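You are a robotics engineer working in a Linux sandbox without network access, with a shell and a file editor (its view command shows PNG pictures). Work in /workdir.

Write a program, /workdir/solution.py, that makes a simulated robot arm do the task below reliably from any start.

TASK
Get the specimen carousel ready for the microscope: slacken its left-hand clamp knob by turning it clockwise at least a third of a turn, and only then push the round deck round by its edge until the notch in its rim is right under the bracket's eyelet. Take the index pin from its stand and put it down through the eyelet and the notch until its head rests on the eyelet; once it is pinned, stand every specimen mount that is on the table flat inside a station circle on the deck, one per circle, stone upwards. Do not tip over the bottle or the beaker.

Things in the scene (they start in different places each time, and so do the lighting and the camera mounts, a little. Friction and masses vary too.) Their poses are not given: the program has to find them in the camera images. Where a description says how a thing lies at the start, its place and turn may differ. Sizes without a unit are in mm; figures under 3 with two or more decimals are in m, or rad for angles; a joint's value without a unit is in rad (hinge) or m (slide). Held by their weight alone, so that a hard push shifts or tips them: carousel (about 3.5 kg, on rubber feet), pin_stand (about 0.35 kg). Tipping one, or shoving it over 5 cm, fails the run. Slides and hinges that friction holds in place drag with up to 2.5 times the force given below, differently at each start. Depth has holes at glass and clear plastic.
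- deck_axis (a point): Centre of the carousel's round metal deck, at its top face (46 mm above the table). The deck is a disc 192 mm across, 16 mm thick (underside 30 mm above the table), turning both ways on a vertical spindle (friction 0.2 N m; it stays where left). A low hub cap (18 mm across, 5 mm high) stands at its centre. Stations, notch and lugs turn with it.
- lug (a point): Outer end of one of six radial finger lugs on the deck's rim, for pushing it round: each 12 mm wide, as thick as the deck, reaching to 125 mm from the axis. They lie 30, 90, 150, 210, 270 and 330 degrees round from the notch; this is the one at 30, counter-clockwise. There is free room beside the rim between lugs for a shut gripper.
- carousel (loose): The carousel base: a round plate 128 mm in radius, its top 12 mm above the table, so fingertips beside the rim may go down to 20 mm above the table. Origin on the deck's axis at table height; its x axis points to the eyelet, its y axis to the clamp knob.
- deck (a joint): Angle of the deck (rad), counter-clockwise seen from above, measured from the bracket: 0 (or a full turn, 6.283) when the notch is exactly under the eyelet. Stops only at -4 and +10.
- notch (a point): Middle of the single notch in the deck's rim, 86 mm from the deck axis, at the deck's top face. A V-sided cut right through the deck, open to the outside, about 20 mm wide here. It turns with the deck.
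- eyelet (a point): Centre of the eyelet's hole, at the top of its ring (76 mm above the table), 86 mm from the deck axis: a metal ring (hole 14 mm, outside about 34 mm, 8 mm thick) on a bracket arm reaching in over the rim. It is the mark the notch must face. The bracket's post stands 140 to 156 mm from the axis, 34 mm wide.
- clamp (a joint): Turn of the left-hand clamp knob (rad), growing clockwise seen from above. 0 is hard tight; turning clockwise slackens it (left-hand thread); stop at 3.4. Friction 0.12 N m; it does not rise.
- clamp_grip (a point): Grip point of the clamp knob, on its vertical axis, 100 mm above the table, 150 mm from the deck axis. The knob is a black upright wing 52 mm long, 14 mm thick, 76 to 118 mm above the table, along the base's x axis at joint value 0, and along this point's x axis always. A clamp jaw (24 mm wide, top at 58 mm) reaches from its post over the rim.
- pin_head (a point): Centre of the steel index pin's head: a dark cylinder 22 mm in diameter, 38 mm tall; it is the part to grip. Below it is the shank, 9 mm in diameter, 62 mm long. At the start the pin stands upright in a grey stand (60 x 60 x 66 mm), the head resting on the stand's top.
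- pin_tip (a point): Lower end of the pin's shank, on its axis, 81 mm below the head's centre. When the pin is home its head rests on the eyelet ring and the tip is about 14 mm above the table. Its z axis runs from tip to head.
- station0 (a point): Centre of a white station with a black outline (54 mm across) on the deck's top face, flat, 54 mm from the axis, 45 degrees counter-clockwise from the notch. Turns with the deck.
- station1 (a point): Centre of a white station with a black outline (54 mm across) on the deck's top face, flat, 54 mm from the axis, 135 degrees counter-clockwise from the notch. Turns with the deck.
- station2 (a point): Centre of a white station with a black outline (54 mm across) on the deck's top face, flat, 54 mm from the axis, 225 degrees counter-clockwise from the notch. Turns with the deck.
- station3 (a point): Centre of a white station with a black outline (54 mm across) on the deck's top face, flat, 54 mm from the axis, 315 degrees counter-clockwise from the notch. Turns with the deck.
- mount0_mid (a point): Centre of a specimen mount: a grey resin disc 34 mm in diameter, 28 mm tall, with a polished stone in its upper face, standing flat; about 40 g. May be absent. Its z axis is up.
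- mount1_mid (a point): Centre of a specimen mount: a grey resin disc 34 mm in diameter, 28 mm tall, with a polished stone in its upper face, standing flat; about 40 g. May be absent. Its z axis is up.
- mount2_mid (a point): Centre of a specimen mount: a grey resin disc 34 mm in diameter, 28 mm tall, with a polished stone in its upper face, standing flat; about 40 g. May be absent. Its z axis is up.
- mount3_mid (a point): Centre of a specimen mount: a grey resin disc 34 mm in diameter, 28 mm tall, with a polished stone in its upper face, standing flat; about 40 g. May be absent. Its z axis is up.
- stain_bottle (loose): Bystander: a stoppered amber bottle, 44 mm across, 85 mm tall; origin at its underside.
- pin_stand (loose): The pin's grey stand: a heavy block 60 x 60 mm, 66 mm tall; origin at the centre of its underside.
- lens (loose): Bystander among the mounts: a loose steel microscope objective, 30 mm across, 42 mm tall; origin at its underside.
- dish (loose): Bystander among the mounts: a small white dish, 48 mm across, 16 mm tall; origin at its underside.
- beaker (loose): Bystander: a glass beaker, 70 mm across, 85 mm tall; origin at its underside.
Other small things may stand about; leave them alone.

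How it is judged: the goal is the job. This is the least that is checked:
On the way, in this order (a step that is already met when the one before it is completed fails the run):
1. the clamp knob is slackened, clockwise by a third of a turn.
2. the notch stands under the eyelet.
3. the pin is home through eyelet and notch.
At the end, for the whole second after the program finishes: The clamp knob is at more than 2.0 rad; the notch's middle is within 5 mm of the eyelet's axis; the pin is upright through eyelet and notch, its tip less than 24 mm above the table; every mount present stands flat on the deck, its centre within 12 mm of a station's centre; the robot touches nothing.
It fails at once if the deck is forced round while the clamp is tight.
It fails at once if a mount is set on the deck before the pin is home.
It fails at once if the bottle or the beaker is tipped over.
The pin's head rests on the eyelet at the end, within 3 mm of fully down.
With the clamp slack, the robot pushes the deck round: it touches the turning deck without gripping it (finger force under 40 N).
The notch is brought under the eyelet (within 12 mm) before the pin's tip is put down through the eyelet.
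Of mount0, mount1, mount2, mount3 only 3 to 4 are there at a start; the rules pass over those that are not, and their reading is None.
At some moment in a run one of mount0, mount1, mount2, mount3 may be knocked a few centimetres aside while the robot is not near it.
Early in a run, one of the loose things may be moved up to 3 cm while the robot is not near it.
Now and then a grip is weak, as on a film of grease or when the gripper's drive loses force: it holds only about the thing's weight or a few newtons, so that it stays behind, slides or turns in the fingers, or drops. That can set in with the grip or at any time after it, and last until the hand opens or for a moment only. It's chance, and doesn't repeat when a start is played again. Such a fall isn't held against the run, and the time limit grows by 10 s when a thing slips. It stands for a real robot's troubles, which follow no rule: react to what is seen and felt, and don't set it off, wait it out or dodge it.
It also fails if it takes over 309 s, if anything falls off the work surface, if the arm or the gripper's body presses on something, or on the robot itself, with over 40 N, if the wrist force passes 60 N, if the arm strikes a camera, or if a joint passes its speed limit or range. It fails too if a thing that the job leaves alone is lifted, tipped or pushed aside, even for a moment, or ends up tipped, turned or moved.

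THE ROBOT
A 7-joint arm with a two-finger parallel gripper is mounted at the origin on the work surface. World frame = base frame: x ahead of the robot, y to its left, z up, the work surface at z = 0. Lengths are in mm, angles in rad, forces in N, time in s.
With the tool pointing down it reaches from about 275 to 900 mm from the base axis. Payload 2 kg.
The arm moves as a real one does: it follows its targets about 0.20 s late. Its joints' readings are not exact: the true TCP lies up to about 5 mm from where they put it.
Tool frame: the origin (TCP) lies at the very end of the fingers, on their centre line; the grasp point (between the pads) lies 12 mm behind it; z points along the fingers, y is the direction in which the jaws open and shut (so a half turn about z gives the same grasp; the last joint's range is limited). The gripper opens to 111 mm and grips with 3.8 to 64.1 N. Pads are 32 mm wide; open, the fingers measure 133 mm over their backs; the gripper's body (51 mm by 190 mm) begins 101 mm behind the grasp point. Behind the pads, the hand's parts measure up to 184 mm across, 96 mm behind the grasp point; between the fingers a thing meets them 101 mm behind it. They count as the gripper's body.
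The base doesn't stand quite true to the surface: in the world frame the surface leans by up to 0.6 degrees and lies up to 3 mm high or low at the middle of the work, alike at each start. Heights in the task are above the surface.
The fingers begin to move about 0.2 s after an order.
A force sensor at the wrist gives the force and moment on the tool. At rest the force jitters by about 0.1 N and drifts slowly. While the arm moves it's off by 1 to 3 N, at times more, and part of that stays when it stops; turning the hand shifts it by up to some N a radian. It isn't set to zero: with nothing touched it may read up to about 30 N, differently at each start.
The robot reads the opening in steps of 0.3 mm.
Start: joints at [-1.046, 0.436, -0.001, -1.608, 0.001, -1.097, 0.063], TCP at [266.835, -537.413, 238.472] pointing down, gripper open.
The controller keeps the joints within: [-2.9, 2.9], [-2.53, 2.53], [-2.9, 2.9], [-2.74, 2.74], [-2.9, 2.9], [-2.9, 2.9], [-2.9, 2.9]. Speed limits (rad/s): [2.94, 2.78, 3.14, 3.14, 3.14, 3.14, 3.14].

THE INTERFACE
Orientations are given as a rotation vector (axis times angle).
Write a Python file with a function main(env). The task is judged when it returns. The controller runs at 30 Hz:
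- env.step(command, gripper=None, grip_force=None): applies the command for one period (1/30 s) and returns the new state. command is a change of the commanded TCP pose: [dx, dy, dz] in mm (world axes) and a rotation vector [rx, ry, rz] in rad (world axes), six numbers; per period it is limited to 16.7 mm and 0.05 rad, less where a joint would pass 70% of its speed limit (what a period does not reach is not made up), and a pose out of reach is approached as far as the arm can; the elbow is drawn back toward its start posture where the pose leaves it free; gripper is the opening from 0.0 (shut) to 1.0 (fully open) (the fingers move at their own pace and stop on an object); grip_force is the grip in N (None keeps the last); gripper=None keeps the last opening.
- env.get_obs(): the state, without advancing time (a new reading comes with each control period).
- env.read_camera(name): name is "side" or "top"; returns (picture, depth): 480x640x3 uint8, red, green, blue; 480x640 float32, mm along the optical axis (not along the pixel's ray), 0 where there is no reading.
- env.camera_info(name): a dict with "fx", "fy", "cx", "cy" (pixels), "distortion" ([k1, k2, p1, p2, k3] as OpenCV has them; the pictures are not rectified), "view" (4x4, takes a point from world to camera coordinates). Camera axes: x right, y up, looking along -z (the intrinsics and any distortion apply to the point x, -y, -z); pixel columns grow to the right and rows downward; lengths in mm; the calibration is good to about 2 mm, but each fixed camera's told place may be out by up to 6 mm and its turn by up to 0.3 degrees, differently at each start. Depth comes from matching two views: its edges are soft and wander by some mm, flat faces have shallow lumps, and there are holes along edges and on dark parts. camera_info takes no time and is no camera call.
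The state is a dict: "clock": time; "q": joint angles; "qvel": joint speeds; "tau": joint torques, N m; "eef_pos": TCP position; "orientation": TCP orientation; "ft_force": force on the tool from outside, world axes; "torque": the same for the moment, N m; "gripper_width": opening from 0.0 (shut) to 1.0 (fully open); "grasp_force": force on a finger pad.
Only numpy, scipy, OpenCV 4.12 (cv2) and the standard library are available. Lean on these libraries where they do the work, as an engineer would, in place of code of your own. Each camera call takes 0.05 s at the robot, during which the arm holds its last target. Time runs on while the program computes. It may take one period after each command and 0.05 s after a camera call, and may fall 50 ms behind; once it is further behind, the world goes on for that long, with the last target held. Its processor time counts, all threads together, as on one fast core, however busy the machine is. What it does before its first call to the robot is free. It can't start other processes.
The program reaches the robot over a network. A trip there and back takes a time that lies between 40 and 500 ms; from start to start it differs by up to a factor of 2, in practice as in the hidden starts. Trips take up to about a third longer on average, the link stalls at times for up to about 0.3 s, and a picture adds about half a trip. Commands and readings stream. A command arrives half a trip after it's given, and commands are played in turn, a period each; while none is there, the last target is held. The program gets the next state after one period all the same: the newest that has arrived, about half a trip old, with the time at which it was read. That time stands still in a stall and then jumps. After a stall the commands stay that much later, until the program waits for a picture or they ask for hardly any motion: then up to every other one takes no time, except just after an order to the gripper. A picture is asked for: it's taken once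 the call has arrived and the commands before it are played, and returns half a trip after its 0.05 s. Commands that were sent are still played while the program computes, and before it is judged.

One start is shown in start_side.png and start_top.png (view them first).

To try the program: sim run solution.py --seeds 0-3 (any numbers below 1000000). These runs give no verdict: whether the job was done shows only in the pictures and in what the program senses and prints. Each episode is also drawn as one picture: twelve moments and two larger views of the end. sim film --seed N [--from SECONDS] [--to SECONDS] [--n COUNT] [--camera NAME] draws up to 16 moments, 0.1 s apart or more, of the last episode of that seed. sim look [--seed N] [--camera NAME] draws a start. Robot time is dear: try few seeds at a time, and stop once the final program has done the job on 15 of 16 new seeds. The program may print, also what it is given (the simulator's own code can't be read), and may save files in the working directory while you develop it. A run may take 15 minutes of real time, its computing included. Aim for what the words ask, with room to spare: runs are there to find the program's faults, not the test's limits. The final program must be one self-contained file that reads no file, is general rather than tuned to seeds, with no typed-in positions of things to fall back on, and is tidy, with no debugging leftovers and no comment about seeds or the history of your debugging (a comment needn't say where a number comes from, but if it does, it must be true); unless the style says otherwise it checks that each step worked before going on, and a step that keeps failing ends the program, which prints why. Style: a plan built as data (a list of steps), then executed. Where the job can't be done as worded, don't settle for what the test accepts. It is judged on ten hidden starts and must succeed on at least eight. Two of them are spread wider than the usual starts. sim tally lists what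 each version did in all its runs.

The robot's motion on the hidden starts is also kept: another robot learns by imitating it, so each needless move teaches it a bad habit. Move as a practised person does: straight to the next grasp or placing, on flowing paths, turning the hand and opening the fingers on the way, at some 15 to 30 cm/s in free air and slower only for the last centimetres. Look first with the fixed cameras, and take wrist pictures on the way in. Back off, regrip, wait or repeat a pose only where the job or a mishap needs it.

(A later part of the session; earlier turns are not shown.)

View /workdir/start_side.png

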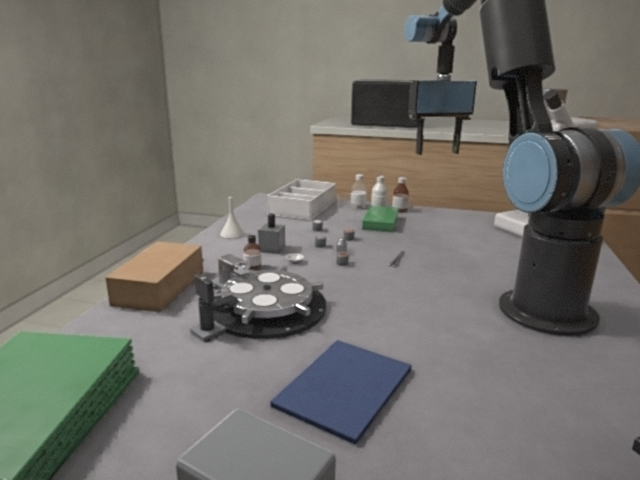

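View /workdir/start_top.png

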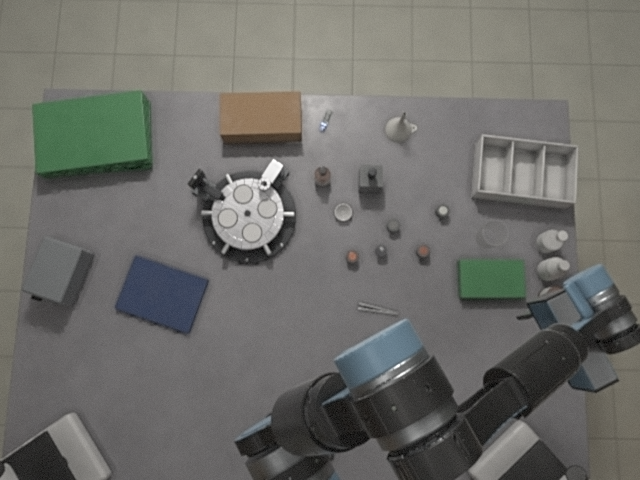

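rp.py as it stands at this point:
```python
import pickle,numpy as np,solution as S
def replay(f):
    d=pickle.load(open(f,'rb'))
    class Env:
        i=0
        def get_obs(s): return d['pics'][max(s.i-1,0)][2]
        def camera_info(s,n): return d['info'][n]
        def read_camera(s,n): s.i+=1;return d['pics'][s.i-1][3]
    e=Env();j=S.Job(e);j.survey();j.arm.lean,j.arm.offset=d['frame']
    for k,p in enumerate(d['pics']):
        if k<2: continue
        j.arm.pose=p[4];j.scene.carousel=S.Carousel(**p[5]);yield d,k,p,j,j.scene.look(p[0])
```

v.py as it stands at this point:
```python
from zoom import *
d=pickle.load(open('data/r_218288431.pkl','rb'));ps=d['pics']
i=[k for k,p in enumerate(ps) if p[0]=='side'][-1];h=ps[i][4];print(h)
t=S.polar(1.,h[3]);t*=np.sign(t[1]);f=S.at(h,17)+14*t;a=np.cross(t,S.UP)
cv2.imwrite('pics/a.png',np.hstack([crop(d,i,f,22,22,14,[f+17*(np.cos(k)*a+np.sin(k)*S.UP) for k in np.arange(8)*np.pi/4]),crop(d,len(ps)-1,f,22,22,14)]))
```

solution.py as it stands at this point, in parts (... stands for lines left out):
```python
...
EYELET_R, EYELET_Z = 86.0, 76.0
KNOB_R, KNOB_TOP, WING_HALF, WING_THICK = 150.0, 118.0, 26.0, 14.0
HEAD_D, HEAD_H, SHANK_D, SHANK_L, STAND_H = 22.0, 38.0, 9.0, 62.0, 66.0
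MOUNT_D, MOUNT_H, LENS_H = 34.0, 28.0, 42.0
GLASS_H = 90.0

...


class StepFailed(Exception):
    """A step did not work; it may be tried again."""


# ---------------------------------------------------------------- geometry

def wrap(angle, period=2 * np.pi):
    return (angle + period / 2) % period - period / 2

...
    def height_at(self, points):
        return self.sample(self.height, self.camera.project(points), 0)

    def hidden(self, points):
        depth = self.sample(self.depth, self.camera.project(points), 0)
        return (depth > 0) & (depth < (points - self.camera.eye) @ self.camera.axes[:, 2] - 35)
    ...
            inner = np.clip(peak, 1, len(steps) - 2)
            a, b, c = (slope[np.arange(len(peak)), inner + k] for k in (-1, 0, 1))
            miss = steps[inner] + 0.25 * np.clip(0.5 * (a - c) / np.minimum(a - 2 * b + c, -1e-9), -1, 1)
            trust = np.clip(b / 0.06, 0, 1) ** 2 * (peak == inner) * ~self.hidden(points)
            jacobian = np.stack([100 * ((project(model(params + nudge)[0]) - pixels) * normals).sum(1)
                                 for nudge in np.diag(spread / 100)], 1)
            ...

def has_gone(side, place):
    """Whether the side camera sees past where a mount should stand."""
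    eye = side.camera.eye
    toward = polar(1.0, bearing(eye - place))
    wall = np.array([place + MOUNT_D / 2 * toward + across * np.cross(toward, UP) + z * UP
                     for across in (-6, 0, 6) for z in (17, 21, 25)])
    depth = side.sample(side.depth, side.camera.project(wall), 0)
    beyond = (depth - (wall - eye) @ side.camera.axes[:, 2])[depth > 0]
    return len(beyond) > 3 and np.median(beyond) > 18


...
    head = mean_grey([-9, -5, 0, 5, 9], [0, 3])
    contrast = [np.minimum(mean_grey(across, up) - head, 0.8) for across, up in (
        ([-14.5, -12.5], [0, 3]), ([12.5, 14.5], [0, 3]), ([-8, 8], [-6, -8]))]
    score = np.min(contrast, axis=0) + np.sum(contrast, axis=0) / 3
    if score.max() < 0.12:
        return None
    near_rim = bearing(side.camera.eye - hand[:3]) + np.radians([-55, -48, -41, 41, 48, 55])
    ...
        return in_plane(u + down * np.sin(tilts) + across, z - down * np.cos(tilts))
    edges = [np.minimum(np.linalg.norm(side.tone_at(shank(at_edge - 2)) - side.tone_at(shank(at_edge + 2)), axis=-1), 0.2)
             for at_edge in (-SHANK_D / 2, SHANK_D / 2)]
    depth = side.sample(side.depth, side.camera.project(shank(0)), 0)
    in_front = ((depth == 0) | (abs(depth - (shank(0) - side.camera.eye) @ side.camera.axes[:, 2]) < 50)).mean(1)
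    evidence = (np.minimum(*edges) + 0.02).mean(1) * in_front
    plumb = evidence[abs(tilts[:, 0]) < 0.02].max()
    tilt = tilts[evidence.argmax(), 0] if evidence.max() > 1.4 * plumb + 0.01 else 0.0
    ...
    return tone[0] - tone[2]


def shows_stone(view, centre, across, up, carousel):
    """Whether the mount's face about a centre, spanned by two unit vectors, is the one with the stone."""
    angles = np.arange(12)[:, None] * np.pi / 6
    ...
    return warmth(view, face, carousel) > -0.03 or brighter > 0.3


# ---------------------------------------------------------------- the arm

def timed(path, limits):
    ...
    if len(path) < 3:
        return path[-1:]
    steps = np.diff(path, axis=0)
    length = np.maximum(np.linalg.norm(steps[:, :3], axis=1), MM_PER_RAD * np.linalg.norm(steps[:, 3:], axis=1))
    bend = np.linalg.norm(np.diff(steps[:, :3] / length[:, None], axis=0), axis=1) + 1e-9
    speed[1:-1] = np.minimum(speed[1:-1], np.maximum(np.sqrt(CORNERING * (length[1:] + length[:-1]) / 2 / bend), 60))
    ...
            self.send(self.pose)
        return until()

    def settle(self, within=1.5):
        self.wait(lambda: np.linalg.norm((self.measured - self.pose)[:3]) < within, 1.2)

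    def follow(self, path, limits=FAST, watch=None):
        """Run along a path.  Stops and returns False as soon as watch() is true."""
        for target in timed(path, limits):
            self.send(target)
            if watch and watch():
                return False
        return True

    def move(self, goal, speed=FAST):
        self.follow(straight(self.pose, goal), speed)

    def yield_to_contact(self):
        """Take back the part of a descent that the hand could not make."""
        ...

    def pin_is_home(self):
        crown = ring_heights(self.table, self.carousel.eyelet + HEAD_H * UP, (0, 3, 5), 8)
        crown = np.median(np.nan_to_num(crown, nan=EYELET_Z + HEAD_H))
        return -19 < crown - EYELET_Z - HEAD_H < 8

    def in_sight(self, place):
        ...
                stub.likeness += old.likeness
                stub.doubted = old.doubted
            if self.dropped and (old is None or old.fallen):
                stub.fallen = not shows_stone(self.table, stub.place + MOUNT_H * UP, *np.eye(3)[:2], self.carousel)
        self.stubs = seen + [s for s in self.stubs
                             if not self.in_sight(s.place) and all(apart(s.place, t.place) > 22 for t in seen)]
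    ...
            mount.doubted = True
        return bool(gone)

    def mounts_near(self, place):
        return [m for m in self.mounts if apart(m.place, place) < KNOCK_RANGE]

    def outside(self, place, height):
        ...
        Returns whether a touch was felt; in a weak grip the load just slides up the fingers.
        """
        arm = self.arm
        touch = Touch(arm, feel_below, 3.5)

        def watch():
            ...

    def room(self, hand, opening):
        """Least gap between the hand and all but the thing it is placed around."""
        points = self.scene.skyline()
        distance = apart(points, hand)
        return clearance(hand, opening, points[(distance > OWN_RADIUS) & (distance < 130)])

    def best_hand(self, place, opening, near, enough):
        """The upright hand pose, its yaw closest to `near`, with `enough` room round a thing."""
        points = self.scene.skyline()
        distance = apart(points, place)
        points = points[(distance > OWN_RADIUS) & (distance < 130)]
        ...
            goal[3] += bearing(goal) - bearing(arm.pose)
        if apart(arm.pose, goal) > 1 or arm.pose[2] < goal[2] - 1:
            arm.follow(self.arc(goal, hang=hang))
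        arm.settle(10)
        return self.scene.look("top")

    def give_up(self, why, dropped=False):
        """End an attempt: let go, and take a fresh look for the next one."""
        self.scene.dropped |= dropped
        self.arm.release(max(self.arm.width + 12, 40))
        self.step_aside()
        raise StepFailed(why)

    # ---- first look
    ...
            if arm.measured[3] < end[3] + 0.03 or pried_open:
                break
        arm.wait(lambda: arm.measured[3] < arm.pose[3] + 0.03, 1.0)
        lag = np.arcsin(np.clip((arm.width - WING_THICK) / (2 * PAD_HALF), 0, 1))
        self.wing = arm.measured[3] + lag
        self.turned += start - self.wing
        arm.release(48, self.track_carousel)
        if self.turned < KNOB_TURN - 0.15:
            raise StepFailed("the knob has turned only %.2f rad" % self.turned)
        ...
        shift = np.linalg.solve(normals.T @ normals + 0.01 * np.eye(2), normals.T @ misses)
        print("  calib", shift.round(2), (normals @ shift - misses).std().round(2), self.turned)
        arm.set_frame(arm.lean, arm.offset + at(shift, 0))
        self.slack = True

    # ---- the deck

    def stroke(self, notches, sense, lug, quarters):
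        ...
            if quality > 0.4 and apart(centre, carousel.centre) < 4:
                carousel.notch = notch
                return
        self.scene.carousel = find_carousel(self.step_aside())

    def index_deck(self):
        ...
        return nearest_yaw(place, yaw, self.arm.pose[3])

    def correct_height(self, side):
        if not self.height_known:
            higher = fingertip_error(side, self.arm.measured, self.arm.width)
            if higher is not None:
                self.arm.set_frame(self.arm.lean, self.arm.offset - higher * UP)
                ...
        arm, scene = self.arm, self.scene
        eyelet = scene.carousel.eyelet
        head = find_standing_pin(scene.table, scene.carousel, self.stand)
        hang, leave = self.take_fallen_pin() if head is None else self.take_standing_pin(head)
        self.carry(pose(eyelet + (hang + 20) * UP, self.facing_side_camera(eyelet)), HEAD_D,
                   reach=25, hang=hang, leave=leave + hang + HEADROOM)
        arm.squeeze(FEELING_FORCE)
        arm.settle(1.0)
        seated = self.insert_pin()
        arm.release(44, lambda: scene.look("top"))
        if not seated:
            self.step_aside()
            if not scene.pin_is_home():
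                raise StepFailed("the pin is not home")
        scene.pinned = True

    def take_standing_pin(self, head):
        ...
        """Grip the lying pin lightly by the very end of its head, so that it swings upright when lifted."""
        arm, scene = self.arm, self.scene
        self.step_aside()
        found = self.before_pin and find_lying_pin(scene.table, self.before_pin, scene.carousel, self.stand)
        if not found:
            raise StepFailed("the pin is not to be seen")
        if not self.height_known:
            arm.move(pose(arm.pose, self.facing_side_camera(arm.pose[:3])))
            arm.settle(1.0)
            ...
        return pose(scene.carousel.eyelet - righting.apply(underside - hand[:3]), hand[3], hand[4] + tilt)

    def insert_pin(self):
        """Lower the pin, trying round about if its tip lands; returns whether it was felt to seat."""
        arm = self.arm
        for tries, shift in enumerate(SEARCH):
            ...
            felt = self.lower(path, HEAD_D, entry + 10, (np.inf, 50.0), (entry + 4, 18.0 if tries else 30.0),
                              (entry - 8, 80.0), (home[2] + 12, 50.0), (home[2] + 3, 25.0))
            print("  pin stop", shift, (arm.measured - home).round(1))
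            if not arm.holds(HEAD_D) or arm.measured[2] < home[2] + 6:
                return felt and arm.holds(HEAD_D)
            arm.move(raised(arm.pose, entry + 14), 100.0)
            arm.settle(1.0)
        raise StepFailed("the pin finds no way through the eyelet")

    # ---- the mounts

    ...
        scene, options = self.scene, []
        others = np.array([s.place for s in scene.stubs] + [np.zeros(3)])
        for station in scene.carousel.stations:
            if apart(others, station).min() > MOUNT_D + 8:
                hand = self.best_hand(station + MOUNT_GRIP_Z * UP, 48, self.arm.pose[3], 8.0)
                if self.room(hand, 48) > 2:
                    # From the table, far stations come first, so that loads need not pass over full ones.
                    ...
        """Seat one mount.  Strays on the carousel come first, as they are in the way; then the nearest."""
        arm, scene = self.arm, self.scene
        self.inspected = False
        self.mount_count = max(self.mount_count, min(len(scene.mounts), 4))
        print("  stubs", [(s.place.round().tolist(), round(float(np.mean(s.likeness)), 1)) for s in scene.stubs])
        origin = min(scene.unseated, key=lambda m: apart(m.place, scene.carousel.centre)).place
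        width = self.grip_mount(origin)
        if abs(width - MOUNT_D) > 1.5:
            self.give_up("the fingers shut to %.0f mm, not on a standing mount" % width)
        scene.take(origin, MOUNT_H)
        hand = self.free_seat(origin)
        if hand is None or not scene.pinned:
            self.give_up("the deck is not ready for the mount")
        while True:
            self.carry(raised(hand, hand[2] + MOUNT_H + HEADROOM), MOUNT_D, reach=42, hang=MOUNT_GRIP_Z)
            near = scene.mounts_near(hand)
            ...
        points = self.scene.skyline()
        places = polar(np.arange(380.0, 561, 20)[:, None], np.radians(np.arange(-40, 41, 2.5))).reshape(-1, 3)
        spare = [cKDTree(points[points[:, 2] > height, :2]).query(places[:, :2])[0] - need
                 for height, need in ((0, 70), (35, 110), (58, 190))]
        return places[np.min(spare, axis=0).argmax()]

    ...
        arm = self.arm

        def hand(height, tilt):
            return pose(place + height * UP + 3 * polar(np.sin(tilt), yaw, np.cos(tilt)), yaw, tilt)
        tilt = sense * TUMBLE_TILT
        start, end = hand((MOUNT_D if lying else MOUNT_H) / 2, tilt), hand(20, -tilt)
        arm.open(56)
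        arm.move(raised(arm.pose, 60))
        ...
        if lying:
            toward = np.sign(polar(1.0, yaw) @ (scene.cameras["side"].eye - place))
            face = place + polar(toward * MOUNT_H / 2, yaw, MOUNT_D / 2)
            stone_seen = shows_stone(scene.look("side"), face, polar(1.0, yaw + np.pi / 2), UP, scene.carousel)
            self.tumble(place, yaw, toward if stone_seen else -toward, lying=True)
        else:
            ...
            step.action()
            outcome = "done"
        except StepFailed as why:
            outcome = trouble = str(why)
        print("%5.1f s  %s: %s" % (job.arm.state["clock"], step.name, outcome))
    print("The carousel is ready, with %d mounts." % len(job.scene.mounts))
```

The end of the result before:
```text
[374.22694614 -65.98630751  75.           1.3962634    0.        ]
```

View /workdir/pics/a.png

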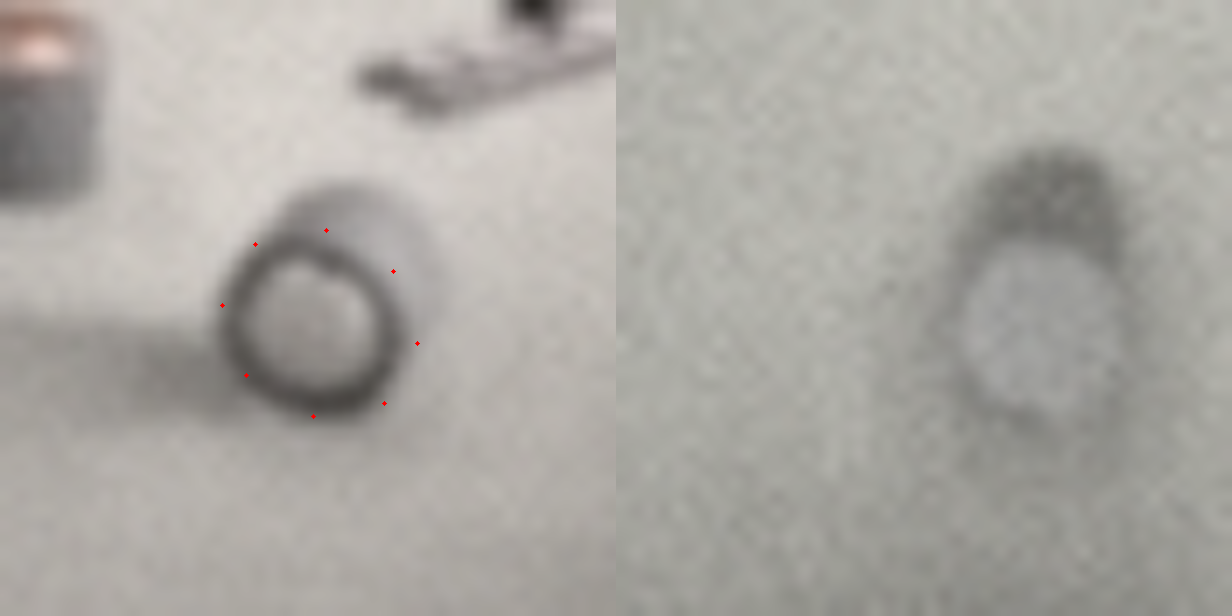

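```bash
cd /workdir; python3 - <<'E'
s=open('solution.py').read()
def cut(a,b,new=''):
    global s
    i=s.index(a);j=s.index(b,i) if b else len(s);s=s[:i]+new+s[j:]
def rep(a,b):
    global s
    assert a in s,a
    s=s.replace(a,b)
cut("def shows_stone","# ---------------------------------------------------------------- the arm",'''def stone_is_up(top, place, carousel):
    centre = place + MOUNT_H * UP
    face = np.vstack([circle(centre, r, 12)[0] for r in (3, 6, 9)])
    brighter = np.median(top.grey_at(face)) - np.median(top.grey_at(circle(centre, 15.5, 12)[0]))
    return warmth(top, face, carousel) > -0.022 or brighter > 0.35


def stone_faces_camera(side, centre, normal, carousel):
    """Whether a lying mount's near face shows a stone: coloured, or lighter than the resin rim."""
    angles = np.arange(12)[:, None] * np.pi / 6
    ring = np.cos(angles) * np.cross(normal, UP) + np.sin(angles) * UP
    centres = centre + (np.array([0, 2, 4])[:, None, None] * ring).reshape(-1, 1, 3)
    lighter = np.median(side.grey_at(centres + 7 * ring), 1) - np.percentile(side.grey_at(centres + 14.5 * ring), 70, 1)
    print("  face", lighter.max(), warmth(side, centre + 6 * ring, carousel))
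    return lighter.max() > 0.07 or warmth(side, centre + 6 * ring, carousel) > 0.1


''')
rep("not shows_stone(self.table, stub.place + MOUNT_H * UP, *np.eye(3)[:2], self.carousel)","not stone_is_up(self.table, stub.place, self.carousel)")
rep('shows_stone(scene.look("side"), face, polar(1.0, yaw + np.pi / 2), UP, scene.carousel)','stone_faces_camera(scene.look("side"), face, polar(1.0, yaw), scene.carousel)')
rep("3 * polar(np.sin(tilt), yaw, np.cos(tilt)), yaw, tilt)","(0 if lying else 2.5) * polar(np.sin(tilt), yaw, np.cos(tilt)), yaw, tilt)")
rep("hand(20, -tilt)","hand(20.5, -tilt)")
rep('''        points = self.scene.skyline()
        places = polar(''','''        table = self.scene.table
        marks = abs(table.grey - cv2.blur(table.grey, (15, 15))) > 0.12    # things too flat for the depth
        points = np.vstack([self.scene.skyline(), table.camera.on_plane(*np.nonzero(marks & ~self.scene.unseen), 1.0)])
        places = polar(''')
rep("((0, 70), (35, 110), (58, 190))","((0, 55), (10, 70), (35, 110), (58, 190))")
rep("MM_PER_RAD * np.linalg.norm(steps[:, 3:], axis=1))","MM_PER_RAD * np.hypot(steps[:, 3], 2 * steps[:, 4]))")
cut("    def settle(","    def follow(",'''    def settle(self, within=1.5):
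        """Wait for the hand to arrive.  What the controller dropped of a move is ordered again."""
        def arrived(mm, rad):
            miss = self.measured - self.pose
            return np.linalg.norm(miss[:3]) < mm and abs(miss[3]) < rad
        if not self.wait(lambda: arrived(within, 0.03), 1.5) and not arrived(5, 0.04):
            goal = self.pose
            self.sent_place = np.array(self.state["eef_pos"], float)
            self.sent_turn = Rotation.from_rotvec(self.state["orientation"])
            self.pose = self.measured
            self.move(goal, 100.0)
            self.wait(lambda: arrived(within, 0.03), 1.5)

''')
rep("        arm.settle(10)\n","        arm.settle(4)\n")
rep("        lag = np.arcsin(np.clip((arm.width - WING_THICK) / (2 * PAD_HALF), 0, 1))\n","""        diagonal = np.hypot(arm.width, 2 * PAD_HALF)    # jaws pried apart have left the wing behind
        lag = max(np.arcsin(arm.width / diagonal) - np.arcsin(WING_THICK / diagonal), 0)
""")
rep("arm.release(48, self.track_carousel)","arm.release(max(48, arm.width + 16), self.track_carousel)")
rep("        self.slack = True\n","        self.slack = True\n        self.mount_count = int(np.clip(len(self.scene.mounts), 3, 4))\n")
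rep("        self.mount_count = max(self.mount_count, min(len(scene.mounts), 4))\n","")
rep('''        crown = np.median(np.nan_to_num(crown, nan=EYELET_Z + HEAD_H))
        return -19 < crown - EYELET_Z - HEAD_H < 8''','''        crown = crown[np.isfinite(crown)]    # the dark head may leave a hole in the depth
        return len(crown) < 4 or -19 < np.median(crown) - EYELET_Z - HEAD_H < 8''')
rep("        if not self.height_known:\n            higher","        if not self.height_known and self.arm.pose[4] == 0:\n            higher")
rep('''    score = np.min(contrast, axis=0) + np.sum(contrast, axis=0) / 3
''','''    behind = np.mean(side.beyond(in_plane(u + [-4, 0, 4], z + 5)) > 60, axis=1)
    score = np.min(contrast, axis=0) + np.sum(contrast, axis=0) / 3 - behind
''')
rep('''    depth = side.sample(side.depth, side.camera.project(shank(0)), 0)
    in_front = ((depth == 0) | (abs(depth - (shank(0) - side.camera.eye) @ side.camera.axes[:, 2]) < 50)).mean(1)
''','''    in_front = 1 - np.mean(abs(side.beyond(shank(0))) > 50, axis=1)
''')
cut("    def hidden(self","    def fit(",'''    def beyond(self, points):
        """How far behind each point the camera sees a surface; NaN where it has no reading."""
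        depth = self.sample(self.depth, self.camera.project(points), 0)
        return np.where(depth > 0, depth - (points - self.camera.eye) @ self.camera.axes[:, 2], np.nan)

''')
rep("* ~self.hidden(points)","* ~(self.beyond(points) < -35)")
rep('''    depth = side.sample(side.depth, side.camera.project(wall), 0)
    beyond = (depth - (wall - eye) @ side.camera.axes[:, 2])[depth > 0]
''','''    beyond = side.beyond(wall)
    beyond = beyond[np.isfinite(beyond)]
''')
rep("    eye = side.camera.eye\n    toward = polar(1.0, bearing(eye - place))","    toward = polar(1.0, bearing(side.camera.eye - place))")
rep("Touch(arm, feel_below, 3.5)","Touch(arm, feel_below, 4.5)")
rep('''        hang, leave = self.take_fallen_pin() if head is None else self.take_standing_pin(head)
''','''        if head is None:
            self.step_aside()
            scene.pinned = scene.pin_is_home()
            if scene.pinned:
                return
            head = find_standing_pin(scene.table, scene.carousel, self.stand)
        hang, leave = self.take_fallen_pin() if head is None else self.take_standing_pin(head)
''')
rep('''        self.step_aside()
        found = self.before_pin''','''        found = self.before_pin''')
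rep('''        seated = self.insert_pin()
        arm.release(44, lambda: scene.look("top"))
        if not seated:
            self.step_aside()
            if not scene.pin_is_home():
                raise StepFailed("the pin is not home")
''','''        if not self.insert_pin():
            self.give_up("the pin was neither felt nor seen to seat")
        arm.release(44, lambda: scene.look("top"))
''')
rep("returns whether it was felt to seat.","returns whether it has seated.")
rep('''            if not arm.holds(HEAD_D) or arm.measured[2] < home[2] + 6:
                return felt and arm.holds(HEAD_D)
''','''            if not arm.holds(HEAD_D):
                return False
            if arm.measured[2] < home[2] + 6:
                return felt or self.pin_looks_seated()
''')
rep('''        raise StepFailed("the pin finds no way through the eyelet")
''','''        raise Stuck("the pin finds no way through the eyelet")

    def pin_looks_seated(self):
        seen = sight_held_pin(self.scene.look("side"), self.arm.measured)
        return seen is not None and np.linalg.norm(seen[0] - self.scene.carousel.eyelet) < 6
''')
rep('''    """A step did not work; it may be tried again."""
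''','''    """A step did not work; it may be tried again."""


class Stuck(Exception):
    """A step did not work, and trying again would do harm."""
''')
rep('''            outcome = trouble = str(why)
''','''            outcome = trouble = str(why)
        except Stuck as why:
            outcome = trouble = str(why)
            tried[step.name] = step.tries
''')
rep('''            if apart(others, station).min() > MOUNT_D + 8:
''','''            covered = (apart(scene.obstacles, station) < OWN_RADIUS) & (scene.obstacles[:, 2] > DECK_Z + 16)
            if apart(others, station).min() > MOUNT_D + 8 and covered.sum() < 25:
''')
rep('''        if abs(width - MOUNT_D) > 1.5:
''','''        if abs(width - MOUNT_D) > 1.5:
            for stub in scene.mounts_near(origin, 10):
                if abs(width - LENS_D) < 1:
                    stub.likeness = [10.0] * 5
                elif abs(width - MOUNT_H) < 1:
                    stub.fallen = scene.dropped = True
''')
rep('''    def mounts_near(self, place):
        return [m for m in self.mounts if apart(m.place, place) < KNOCK_RANGE]''','''    def mounts_near(self, place, reach=KNOCK_RANGE):
        return [m for m in self.mounts if apart(m.place, place) < reach]''')
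rep("MOUNT_D, MOUNT_H, LENS_H = 34.0, 28.0, 42.0","MOUNT_D, MOUNT_H, LENS_D, LENS_H = 34.0, 28.0, 30.0, 42.0")
open('solution.py','w').write(s)
E
cat > v.py <<'E'
from rp import replay
import glob
from solution import *
for f in sorted(glob.glob('data/r_*'))[2:]:
  print(f)
  for d,k,p,j,v in replay(f):
    c=j.scene.carousel
    if p[0]=='side' and p[4][2]>130 and apart(p[4],c.eyelet)<40: sight_held_pin(v,j.arm.measured)
    if p[0]=='side' and p[4][2]==75: 
        t=polar(1.,p[4][3]);stone_faces_camera(v,at(p[4],17)+14*t*np.sign(t[1]),t,c)
E
python3 v.py; sed -n '/^class Scene/,$p' solution.py
```

```text
data/r_216364680.pkl
  head u 4.2 z -15.7 score 1.03 tilt 0.0 best -4.0 ev 0.220 0.220
data/r_216369253.pkl
  head u -1.5 z -16.3 score 1.31 tilt 0.0 best 2.0 ev 0.209 0.208
data/r_216371465.pkl
  head u -1.5 z -21.6 score 1.60 tilt 0.0 best 1.5 ev 0.210 0.205
data/r_216596100.pkl
  head u -1.6 z -17.8 score 1.45 tilt 0.0 best -2.0 ev 0.153 0.153
data/r_216936705.pkl
  head u -2.8 z -18.2 score 1.12 tilt 0.0 best -0.5 ev 0.192 0.192
data/r_216978740.pkl
data/r_217012486.pkl
data/r_217650214.pkl
  head u -27.9 z -22.7 score 0.85 tilt -39.5 best -39.5 ev 0.196 0.011
  head u -13.2 z -39.5 score 0.85 tilt -4.5 best -4.5 ev 0.170 0.103
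data/r_217729378.pkl
  head u -2.6 z -18.5 score 1.06 tilt 0.0 best 0.0 ev 0.192 0.192
data/r_218288431.pkl
  head u -2.5 z -19.2 score 0.97 tilt 0.0 best 2.0 ev 0.210 0.209
  face 0.18665743 -0.02983284
class Scene:
    def __init__(self, env, arm):
        self.env, self.arm = env, arm
        self.cameras = {name: Camera(env.camera_info(name)) for name in ("top", "side")}
        self.planes = {}           # the table's slopes and height according to each camera
        self.table = None          # the top view, with what the arm hides filled in from earlier ones
        self.unseen = None         # pixels that the arm hid in the last top view
        self.obstacles = None
        self.carousel = None
        self.stubs = []
        self.pinned = False
        self.dropped = False       # whether a mount has been let fall, and so may lie any way up

    def look(self, name):
        camera = self.cameras[name]
        rgb, depth = self.env.read_camera(name)
        self.arm.state = self.env.get_obs()
        if name not in self.planes:
            self.planes[name] = camera.level(depth)
        view = View(camera, rgb, depth)
        if name == "top":
            self.remember(view)
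        return view

    def remember(self, view):
        camera, hand = view.camera, self.arm.pose
        robot = (view.height > 165).astype(np.uint8)
        fingers = hand[:3] + np.outer([0, 170], polar(np.sin(hand[4]), hand[3], np.cos(hand[4])))
        cv2.line(robot, *map(tuple, camera.project(fingers).round().astype(int).tolist()), 1, 30)
        self.unseen = cv2.dilate(robot, np.ones((11, 11))) > 0
        if self.table is None:
            rgb, depth = view.rgb, -camera.eye[2] / (camera.rays @ camera.axes[2])
        else:
            rgb, depth = self.table.rgb, self.table.depth
        self.table = View(camera, np.where(self.unseen[..., None], rgb, view.rgb),
                          np.where(self.unseen, depth, view.depth).astype(np.float32))
        self.obstacles = find_obstacles(self.table)
        if self.carousel:
            self.track_stubs()
            if self.pinned:
                self.pinned = self.pin_is_home() or not self.in_sight(self.carousel.eyelet + 10 * UP)

    def pin_is_home(self):
        crown = ring_heights(self.table, self.carousel.eyelet + HEAD_H * UP, (0, 3, 5), 8)
        crown = crown[np.isfinite(crown)]    # the dark head may leave a hole in the depth
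        return len(crown) < 4 or -19 < np.median(crown) - EYELET_Z - HEAD_H < 8

    def in_sight(self, place):
        rim = circle(place + MOUNT_H * UP, MOUNT_D / 2 + 3, 8)[0]
        return not View.sample(self.unseen.view(np.uint8), self.table.camera.project(rim), 0).any()

    def track_stubs(self):
        seen = [s for s in find_stubs(self.table, self.carousel) if self.in_sight(s.place)]
        for stub in seen:
            old = next((s for s in self.stubs if apart(s.place, stub.place) < 12), None)
            if old:
                stub.likeness += old.likeness
                stub.doubted = old.doubted
            if self.dropped and (old is None or old.fallen):
                stub.fallen = not stone_is_up(self.table, stub.place, self.carousel)
        self.stubs = seen + [s for s in self.stubs
                             if not self.in_sight(s.place) and all(apart(s.place, t.place) > 22 for t in seen)]

    @property
    def mounts(self):
        """All stubs but the one on the table that is most like the lens."""
        low = [s for s in self.stubs if s.place[2] == 0 and np.mean(s.likeness) > 0]
        lens = max(low, key=lambda s: s.lens_score, default=None)
        return [s for s in self.stubs if s is not lens]

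    @property
    def unseated(self):
        return [m for m in self.mounts
                if m.fallen or apart(self.carousel.stations, m.place).min() > SEAT_TOLERANCE]

    def knocked(self, mounts):
        """Glance from the side whether any of these mounts has left its place."""
        side = self.look("side")
        gone = [m for m in mounts if not m.doubted and has_gone(side, m.place)]
        for mount in gone:
            mount.doubted = True
        return bool(gone)

    def mounts_near(self, place, reach=KNOCK_RANGE):
        return [m for m in self.mounts if apart(m.place, place) < reach]

    def outside(self, place, height):
        """Which obstacle points are no part of a small thing, its soft edge in the depth included."""
        points = self.obstacles
        part = (apart(points, place) < SOFT_RADIUS) & (points[:, 2] < place[2] + height + 12)
        return ~(part & (points[:, 2] > place[2] + 5))

    def skyline(self):
        """Obstacle points, with true outlines for the small things whose shape is known."""
        keep = np.ones(len(self.obstacles), bool)
        parts = [circle(at(self.carousel.knob, KNOB_TOP), WING_HALF, 12)[0]]
        if self.pinned:
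            parts.append(circle(self.carousel.eyelet + HEAD_H * UP, HEAD_D / 2, 8)[0])
        mounts = self.mounts
        for stub in self.stubs:
            if stub in mounts:
                keep &= self.outside(stub.place, MOUNT_H)
            height, radius = (MOUNT_H, MOUNT_D / 2) if stub in mounts and not stub.fallen else (LENS_H, 21.0)
            parts.append(circle(stub.place + height * UP, radius, 16)[0])
        return np.vstack([self.obstacles[keep], *parts])

    def take(self, place, height):
        """Note that what stood at a place is now in the hand."""
        self.stubs = [s for s in self.stubs if apart(s.place, place) > 10]
        self.obstacles = self.obstacles[self.outside(place, height)]


def clearance(hand, opening, points):
    """Least gap between the upright hand and obstacle points."""
    local = (points - at(hand, 0)) @ rot_z(hand[3])

    def gap(chosen, half):
        return np.linalg.norm(np.maximum(abs(local[chosen, :2]) - half, 0), axis=1).min(initial=100)
    return min(gap(points[:, 2] > hand[2] + 2, (PAD_HALF, opening / 2 + FINGER_THICK)),
               gap(points[:, 2] > hand[2] + BODY_ABOVE_TCP - 10, BODY_HALF))


# ---------------------------------------------------------------- the job

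class Job:
    def __init__(self, env):
        self.arm = Arm(env)
        self.scene = Scene(env, self.arm)
        self.wing = None           # bearing of the knob's wing
        self.turned = 0.0          # how far the knob has been turned
        self.on_knob = []          # hand poses while it held the knob
        self.back_off = np.zeros(5)    # a small move that frees the fingers before they rise
        self.slack = False
        self.height_known = False  # whether the side camera has seen how high the fingertips are
        self.stand = None          # where the pin was taken from
        self.before_pin = None     # the top view from before the pin was taken
        self.mount_count = 3
        self.inspected = False

    # ---- moving about

    def arc(self, goal, reach=50.0, hang=0.0, leave=0.0):
        """A path to a pose that starts upward, ends downward and passes over all within `reach`.

        `hang` is how far a load reaches below the fingertips.  The path is plumb below `leave`.
        """
        start, points = self.arm.pose + self.back_off, self.scene.skyline()
        self.back_off = np.zeros(5)
        span = max(apart(start, goal), 1.0)
        share = (1 - np.cos(np.linspace(0, np.pi, 81))) / 2
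        path = start + np.outer(share, goal - start)
        path[:, 3:] = start[3:] + np.outer(share * share * (3 - 2 * share), goal[3:] - start[3:])
        near = cKDTree(points[:, :2]).query_ball_point(path[:, :2], reach)
        floor = np.array([points[i, 2].max(initial=0) for i in near]) + hang + HEADROOM
        from_end, shoulder = span * np.minimum(share, 1 - share), min(span / 2, 70)
        ends = (max(start[2], leave, floor[share * span < 12].max()),
                max(goal[2], floor[(1 - share) * span < 12].max()))
        path[:, 2] = ends[0] + share * (ends[1] - ends[0])
        bow = np.sqrt(1 - (1 - np.minimum(from_end / shoulder, 1)) ** 2)
        rise = max(((floor - path[:, 2]) / np.maximum(bow, 0.3)).max(), min(0.2 * span, 28))
        path[:, 2] += rise * bow
        return np.vstack([straight(self.arm.pose, start), straight(start, path[0]), path, straight(path[-1], goal)])

    @staticmethod
    def landing(path, *zones):
        """Speed limits for a path: (height, speed) zones on its last, plumb stretch."""
        limits = np.full(len(path), FAST)
        plumb = (apart(path, path[-1]) < 0.5) & (np.arange(len(path)) >= path[:, 2].argmax())
        for height, speed in zones:
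            limits[plumb & (path[:, 2] < height)] = speed
        return limits

    def reach_over(self, goal, opening, jaws_above=0.0, speed=100.0, **shape):
        """Take the empty hand to a pose, setting the jaws once it has risen clear."""
        arm = self.arm
        path = self.arc(goal, **shape)
        pending = [opening]

        def set_jaws():
            if pending and arm.pose[2] > min(jaws_above, path[:, 2].max() - 5):
                arm.open(pending.pop())
        arm.follow(path, self.landing(path, (goal[2] + 20, speed)), set_jaws)

    def lower(self, path, width, feel_below, *zones):
        """Take a load `width` wide down a path until it touches or is lost.

        Returns whether a touch was felt; in a weak grip the load just slides up the fingers.
        """
        arm = self.arm
        touch = Touch(arm, feel_below, 4.5)

        def watch():
            return touch() or not arm.holds(width)
        if arm.follow(path, self.landing(path, *zones), watch):
            arm.wait(lambda: watch() or arm.measured[2] < path[-1, 2] + 1, 1.0)
        if arm.holds(width):
            arm.yield_to_contact()
        print("  lower", touch.felt, (arm.measured[2] - path[-1, 2]).round(1), round(arm.state["grasp_force"], 1))
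        return touch.felt

    def carry(self, goal, width, **shape):
        if not self.arm.follow(self.arc(goal, **shape), watch=lambda: not self.arm.holds(width)):
            self.give_up("it slipped out of the fingers", dropped=width != HEAD_D)

    def room(self, hand, opening):
        """Least gap between the hand and all but the thing it is placed around."""
        points = self.scene.skyline()
        distance = apart(points, hand)
        return clearance(hand, opening, points[(distance > OWN_RADIUS) & (distance < 130)])

    def best_hand(self, place, opening, near, enough):
        """The upright hand pose, its yaw closest to `near`, with `enough` room round a thing."""
        points = self.scene.skyline()
        distance = apart(points, place)
        points = points[(distance > OWN_RADIUS) & (distance < 130)]
        hands = [pose(place, near + turn) for turn in np.radians(np.arange(-180, 180, 7.5))]
        return max((hand for hand in hands if wrist_fits(hand)),
                   key=lambda hand: min(clearance(hand, opening, points), enough) - 2 * abs(hand[3] - near))

    def step_aside(self, hang=0.0):
        """Swing over to the knob's side, where the arm hides nothing, and look from above."""
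        arm = self.arm
        goal = pose(at(self.scene.carousel.knob, 175), arm.pose[3])
        if not wrist_fits(goal):
            goal[3] += bearing(goal) - bearing(arm.pose)
        if apart(arm.pose, goal) > 1 or arm.pose[2] < goal[2] - 1:
            arm.follow(self.arc(goal, hang=hang))
        arm.settle(4)
        return self.scene.look("top")

    def give_up(self, why, dropped=False):
        """End an attempt: let go, and take a fresh look for the next one."""
        self.scene.dropped |= dropped
        self.arm.release(max(self.arm.width + 12, 40))
        self.step_aside()
        raise StepFailed(why)

    # ---- first look

    def survey(self):
        scene = self.scene
        top, side = scene.look("top"), scene.look("side")
        carousel = find_carousel(top)
        centre, _, quality = fit_deck(side, carousel.centre, carousel.notch, (9, 6, 4, 2, 1.5))
        if quality < 0.35:
            raise StepFailed("the two cameras do not agree on the carousel")
        side.camera.eye -= centre - carousel.centre
        heading, quality = heading_by_knob(side, carousel)
        if quality > 0.7:
            carousel.heading += 0.4 * np.clip(heading - carousel.heading, -0.02, 0.02)
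        scene.carousel, self.wing = carousel, carousel.heading - 0.12

        # Cameras and base are about equally unsure of the table's height, so they meet halfway.
        plane = np.mean(list(scene.planes.values()), axis=0)
        offset = (centre - carousel.centre) / 2 + UP * (plane[2] - 0.5 * plane @ at(centre, 1))
        self.arm.set_frame(Rotation.from_rotvec([plane[1], -plane[0], 0]), offset)

    # ---- the clamp

    def track_carousel(self):
        """Look whether the carousel has been moved as a whole; returns how far its knob has."""
        old, view = self.scene.carousel, self.scene.look("top")
        centre, notch, quality = fit_deck(view, old.centre, old.notch, (2, 1.5))
        if quality < 0.45 or apart(centre, old.centre) > 1.5 or abs(notch - old.notch) > 0.01:
            centre, notch = find_deck(view)
        turn = wrap(notch - old.notch, np.pi / 2)
        self.scene.carousel = Carousel(centre, old.heading + turn, old.notch + turn)
        self.wing += turn
        return apart(self.scene.carousel.knob, old.knob)

    def knob_grasp(self):
        """The grasp on the wing that leaves the wrist most room for the rest of the turn."""
        knob, rest = at(self.scene.carousel.knob, KNOB_GRIP_Z), KNOB_TURN - self.turned
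        if self.on_knob:
            return pose(knob, self.wing)
        return pose(knob, min(self.wing + np.pi * np.arange(-3, 4),
                              key=lambda yaw: max(abs(bearing(knob) - yaw), abs(bearing(knob) - yaw + rest))))

    def slacken_clamp(self):
        arm = self.arm
        if apart(arm.pose, self.scene.carousel.knob) > 25 or arm.pose[2] > KNOB_TOP:
            self.reach_over(self.knob_grasp(), 92, reach=60)
        if self.track_carousel() > 3 or self.on_knob:
            grasp = self.knob_grasp()
            arm.move(pose(grasp, arm.pose[3] + wrap(grasp[3] - arm.pose[3], np.pi)), 100.0)
        arm.settle(3)
        if not WING_THICK - 3 < arm.grip(22.0) < WING_THICK + 14:
            self.give_up("the knob is not between the fingers")
< truncated lines 309-436 >
...ead = find_standing_pin(scene.table, scene.carousel, self.stand)
        hang, leave = self.take_fallen_pin() if head is None else self.take_standing_pin(head)
        self.carry(pose(eyelet + (hang + 20) * UP, self.facing_side_camera(eyelet)), HEAD_D,
                   reach=25, hang=hang, leave=leave + hang + HEADROOM)
        arm.squeeze(FEELING_FORCE)
        arm.settle(1.0)
        if not self.insert_pin():
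            self.give_up("the pin was neither felt nor seen to seat")
        arm.release(44, lambda: scene.look("top"))
        scene.pinned = True

    def take_standing_pin(self, head):
        """Grip the pin in its stand; returns how far it hangs and the height it must be drawn from."""
        arm, scene = self.arm, self.scene
        facing = self.facing_side_camera(scene.carousel.eyelet)
        hand = self.best_hand(head + PIN_GRIP * UP, 80, np.clip(arm.pose[3], facing - 0.8, facing + 0.8), 10.0)
        self.stand, self.before_pin = head, scene.table
        scene.obstacles = np.vstack([scene.obstacles, head + HEAD_H * UP])
        self.reach_over(hand, 80, jaws_above=DECK_Z + 15, reach=56)
        arm.settle(8)
        if abs(arm.grip(PIN_FORCE) - HEAD_D) > 2:
            self.give_up("the pin's head is not between the fingers")
        scene.take(head + 8 * UP, HEAD_H)
        return SHANK_L + PIN_GRIP, STAND_H

    def take_fallen_pin(self):
        """Grip the lying pin lightly by the very end of its head, so that it swings upright when lifted."""
        arm, scene = self.arm, self.scene
        found = self.before_pin and find_lying_pin(scene.table, self.before_pin, scene.carousel, self.stand)
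        if not found:
            raise StepFailed("the pin is not to be seen")
        if not self.height_known:
            arm.move(pose(arm.pose, self.facing_side_camera(arm.pose[:3])))
            arm.settle(1.0)
            self.correct_height(scene.look("side"))
        middle, shank = found
        end = middle - polar(HEAD_H / 2, shank)
        grasp = end - polar(PAD_HALF - 7, shank) - 5 * UP
        # The pin will not hang quite plumb.  With the shank behind the hand, the wrist makes up
        # for that by leaning toward the base, where it has reach to spare.
        hand = pose(grasp, nearest_yaw(grasp, shank, bearing(grasp) + wrap(shank + np.pi - bearing(grasp))))
        points = scene.obstacles
        across = (points - middle) @ rot_z(shank)
        others = points[(abs(across[:, 1]) > 17) | (abs(across[:, 0] - SHANK_L / 2) > 58) | (across[:, 2] > 22)]
        if not self.height_known or clearance(hand, 42, others[others[:, 2] > middle[2]]) < 1:
            raise StepFailed("the fingers cannot get at the fallen pin")
        self.reach_over(hand, 42, speed=50.0)
        arm.settle()
        if abs(arm.grip(PIVOT_FORCE) - HEAD_D) > 2:
            self.give_up("the pin's head is not between the fingers")
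        hang = SHANK_L + HEAD_H - 6
        arm.move(raised(hand, hand[2] + hang + 15), 90.0)
        arm.wait(lambda: not arm.holds(HEAD_D), 1.0)
        arm.squeeze(PIN_FORCE)
        scene.obstacles = others
        return hang, middle[2]

    def aim_pin(self):
        """Look at the held pin; returns the hand pose that would have it upright and home."""
        arm, scene = self.arm, self.scene
        side = scene.look("side")
        expected = arm.measured[:3] - PIN_GRIP * UP
        self.correct_height(side)
        hand = arm.measured
        underside, tilt = sight_held_pin(side, hand) or (expected, 0.0)
        righting = Rotation.from_rotvec(tilt * polar(1.0, hand[3] + np.pi / 2))
        return pose(scene.carousel.eyelet - righting.apply(underside - hand[:3]), hand[3], hand[4] + tilt)

    def insert_pin(self):
        """Lower the pin, trying round about if its tip lands; returns whether it has seated."""
        arm = self.arm
        for tries, shift in enumerate(SEARCH):
            home = self.aim_pin()
            if abs(home[4] - arm.pose[4]) > 0.1:
                arm.move(raised(home, home[2] + SHANK_L + 20), 100.0)
                arm.settle(1.0)
                home = self.aim_pin()
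            home[:3] += rot_z(home[3]) @ at(shift, 0)
            entry = home[2] + SHANK_L
            above = raised(home, entry + 10)
            lowest = max(home[2] - 6, EYELET_Z + 5 + PAD_HALF * abs(np.sin(home[4])))
            path = np.vstack([straight(arm.pose, above), straight(above, raised(home, lowest))])
            felt = self.lower(path, HEAD_D, entry + 10, (np.inf, 50.0), (entry + 4, 18.0 if tries else 30.0),
                              (entry - 8, 80.0), (home[2] + 12, 50.0), (home[2] + 3, 25.0))
            print("  pin stop", shift, (arm.measured - home).round(1))
            if not arm.holds(HEAD_D):
                return False
            if arm.measured[2] < home[2] + 6:
                return felt or self.pin_looks_seated()
            arm.move(raised(arm.pose, entry + 14), 100.0)
            arm.settle(1.0)
        raise Stuck("the pin finds no way through the eyelet")

    def pin_looks_seated(self):
        seen = sight_held_pin(self.scene.look("side"), self.arm.measured)
        return seen is not None and np.linalg.norm(seen[0] - self.scene.carousel.eyelet) < 6

    # ---- the mounts

    def grip_mount(self, place):
        """Shut the jaws on the mount at a place, from wherever there is most room; returns their opening."""
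        arm, scene = self.arm, self.scene
        for opening in (58, 48):
            hand = self.best_hand(place + MOUNT_GRIP_Z * UP, opening, arm.pose[3], 16.0)
            room = self.room(hand, opening)
            if room > 6:
                break
        if room < 1:
            self.give_up("there is no room for the fingers beside the mount")
        self.reach_over(raised(hand, hand[2] + 42), opening, jaws_above=arm.pose[2] + 25, speed=FAST)
        if scene.knocked(scene.mounts_near(place)):
            self.give_up("a mount has moved")
        path = straight(arm.pose, hand)
        arm.follow(path, self.landing(path, (hand[2] + 18, 100.0)))
        arm.settle(8)
        return arm.grip(MOUNT_FORCE, lambda: scene.look("top"))

    def set_down(self, hand, width):
        """Lower the held mount from straight above a hand pose until it stands."""
        z = hand[2]
        self.lower(straight(self.arm.pose, raised(hand, z - 4)), width, z + 18,
                   (np.inf, 110.0), (z + 14, 55.0), (z + 3, 20.0))
        if not self.arm.holds(width):
            self.give_up("it slipped out of the fingers", dropped=True)

    def free_seat(self, origin):
        """Hand pose at the best station that has room for the held mount and the fingers, or None."""
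        scene, options = self.scene, []
        others = np.array([s.place for s in scene.stubs] + [np.zeros(3)])
        for station in scene.carousel.stations:
            covered = (apart(scene.obstacles, station) < OWN_RADIUS) & (scene.obstacles[:, 2] > DECK_Z + 16)
            if apart(others, station).min() > MOUNT_D + 8 and covered.sum() < 25:
                hand = self.best_hand(station + MOUNT_GRIP_Z * UP, 48, self.arm.pose[3], 8.0)
                if self.room(hand, 48) > 2:
                    # From the table, far stations come first, so that loads need not pass over full ones.
                    distance = apart(station, origin)
                    options.append((-distance if origin[2] == 0 else distance, len(options), hand))
        return min(options)[2] if options else None

    def load_mount(self):
        """Seat one mount.  Strays on the carousel come first, as they are in the way; then the nearest."""
        arm, scene = self.arm, self.scene
        self.inspected = False
        print("  stubs", [(s.place.round().tolist(), round(float(np.mean(s.likeness)), 1)) for s in scene.stubs])
        origin = min(scene.unseated, key=lambda m: apart(m.place, scene.carousel.centre)).place
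        width = self.grip_mount(origin)
        if abs(width - MOUNT_D) > 1.5:
            for stub in scene.mounts_near(origin, 10):
                if abs(width - LENS_D) < 1:
                    stub.likeness = [10.0] * 5
                elif abs(width - MOUNT_H) < 1:
                    stub.fallen = scene.dropped = True
            self.give_up("the fingers shut to %.0f mm, not on a standing mount" % width)
        scene.take(origin, MOUNT_H)
        hand = self.free_seat(origin)
        if hand is None or not scene.pinned:
            self.give_up("the deck is not ready for the mount")
        while True:
            self.carry(raised(hand, hand[2] + MOUNT_H + HEADROOM), MOUNT_D, reach=42, hang=MOUNT_GRIP_Z)
            near = scene.mounts_near(hand)
            if not (near and scene.knocked(near)):
                break
            self.step_aside(MOUNT_GRIP_Z)
            hand = self.free_seat(origin)
            if hand is None:
                hand = self.best_hand(origin + MOUNT_GRIP_Z * UP, 48, arm.pose[3], 8.0)
        self.set_down(hand, MOUNT_D)
        scene.stubs.append(Stub(hand[:3] - MOUNT_GRIP_Z * UP, -5))
        arm.release(48, lambda: scene.look("top"))

    # ---- a mount that has fallen over

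    def open_ground(self):
        """The place on the table with most room for the hand to lean to either side."""
        table = self.scene.table
        marks = abs(table.grey - cv2.blur(table.grey, (15, 15))) > 0.12    # things too flat for the depth
        points = np.vstack([self.scene.skyline(), table.camera.on_plane(*np.nonzero(marks & ~self.scene.unseen), 1.0)])
        places = polar(np.arange(380.0, 561, 20)[:, None], np.radians(np.arange(-40, 41, 2.5))).reshape(-1, 3)
        spare = [cKDTree(points[points[:, 2] > height, :2]).query(places[:, :2])[0] - need
                 for height, need in ((0, 55), (10, 70), (35, 110), (58, 190))]
        return places[np.min(spare, axis=0).argmax()]

    def tumble(self, place, yaw, sense, lying):
        """Give the mount a quarter turn that brings up the face toward sense * the hand's x axis."""
        arm = self.arm

        def hand(height, tilt):
            return pose(place + height * UP + (0 if lying else 2.5) * polar(np.sin(tilt), yaw, np.cos(tilt)), yaw, tilt)
        tilt = sense * TUMBLE_TILT
        start, end = hand((MOUNT_D if lying else MOUNT_H) / 2, tilt), hand(20.5, -tilt)
        arm.open(56)
        arm.move(raised(arm.pose, 60))
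        arm.move(raised(start, 60))
        arm.move(start, 60.0)
        arm.settle()
        if abs(arm.grip(MOUNT_FORCE) - MOUNT_D) > 2:
            arm.release(56)
            arm.move(raised(arm.pose, 60))
            self.give_up("the fallen mount is not between the fingers")
        arm.move(raised(start, 36), 100.0)
        arm.move(raised(end, 36), 150.0)
        arm.settle(3)
        self.set_down(end, MOUNT_D)
        arm.release(56)
        return place + polar(5 * sense, yaw)

    def right_mount(self):
        """Take a fallen mount to open ground, feel how it lies, and tip it over until the stone is up."""
        arm, scene = self.arm, self.scene
        origin = next(m for m in scene.mounts if m.fallen).place
        width = self.grip_mount(origin)
        if not MOUNT_H - 2 < width < np.hypot(MOUNT_D, MOUNT_H):
            self.give_up("the fingers shut to %.0f mm, not on a mount" % width)
        scene.take(origin, MOUNT_D)
        place = self.open_ground()
        grasp = place + MOUNT_GRIP_Z * UP
        yaw = nearest_yaw(place, bearing(place) + np.pi / 2, arm.pose[3])
        square = yaw + np.pi / 2 * np.sign(bearing(place) - yaw)

        # It is laid down with its axis, if that is level, along the way the hand can lean.
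        by_faces = width < MOUNT_H + 2
        hand = pose(grasp, square if by_faces else yaw)
        self.carry(raised(hand, 45), width, reach=42, hang=MOUNT_GRIP_Z)
        self.set_down(hand, width)
        arm.release(56)
        if not by_faces:
            arm.move(raised(hand, 50))
            arm.move(pose(at(place, 50), square))
            arm.move(pose(grasp, square), 100.0)
            arm.settle()
            width = arm.grip(FEELING_FORCE)
            arm.release(56)
            if width > MOUNT_D + 2:
                self.give_up("the fallen mount lies askew")
        lying = width < MOUNT_H + 2
        arm.move(raised(arm.pose, 75))
        arm.move(pose(at(place, 75), yaw))
        if lying:
            toward = np.sign(polar(1.0, yaw) @ (scene.cameras["side"].eye - place))
            face = place + polar(toward * MOUNT_H / 2, yaw, MOUNT_D / 2)
            stone_seen = stone_faces_camera(scene.look("side"), face, polar(1.0, yaw), scene.carousel)
            self.tumble(place, yaw, toward if stone_seen else -toward, lying=True)
        else:
            self.tumble(self.tumble(place, yaw, 1, lying=False), yaw, 1, lying=True)
        arm.move(raised(arm.pose, 70))
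        self.step_aside()

    # ---- last look

    def inspect(self):
        """Withdraw and look.  What is seen amiss reopens the step that puts it right."""
        scene = self.scene
        self.step_aside()
        print("  seats", [apart(scene.carousel.stations, m.place).min().round(1) for m in scene.mounts])
        if len(scene.mounts) < self.mount_count:
            raise StepFailed("only %d mounts are to be seen" % len(scene.mounts))
        self.inspected = True


# ---------------------------------------------------------------- the plan

Step = namedtuple("Step", "name action is_done tries")


def build_plan(job):
    scene = job.scene
    return [
        Step("survey the table", job.survey, lambda: scene.carousel is not None, 3),
        Step("slacken the clamp", job.slacken_clamp, lambda: job.slack, 5),
        Step("push the notch under the eyelet", job.index_deck,
             lambda: abs(scene.carousel.notch_error) < NOTCH_TOLERANCE, 4),
        Step("pin the deck", job.pin_deck, lambda: scene.pinned, 5),
        Step("stand a fallen mount up", job.right_mount, lambda: not any(m.fallen for m in scene.mounts), 6),
        Step("load a mount", job.load_mount, lambda: not scene.unseated, 12),
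        Step("withdraw and inspect", job.inspect, lambda: job.inspected, 5),
    ]


def main(env):
    """Always take the first step of the plan whose goal does not hold."""
    job = Job(env)
    plan = build_plan(job)
    tried, trouble = Counter(), "its goal is not reached"
    while step := next((step for step in plan if not step.is_done()), None):
        if tried[step.name] == step.tries:
            print("Stopped: could not %s: %s." % (step.name, trouble))
            return
        tried[step.name] += 1
        try:
            step.action()
            outcome = "done"
        except StepFailed as why:
            outcome = trouble = str(why)
        except Stuck as why:
            outcome = trouble = str(why)
            tried[step.name] = step.tries
        print("%5.1f s  %s: %s" % (job.arm.state["clock"], step.name, outcome))
    print("The carousel is ready, with %d mounts." % len(job.scene.mounts))
```

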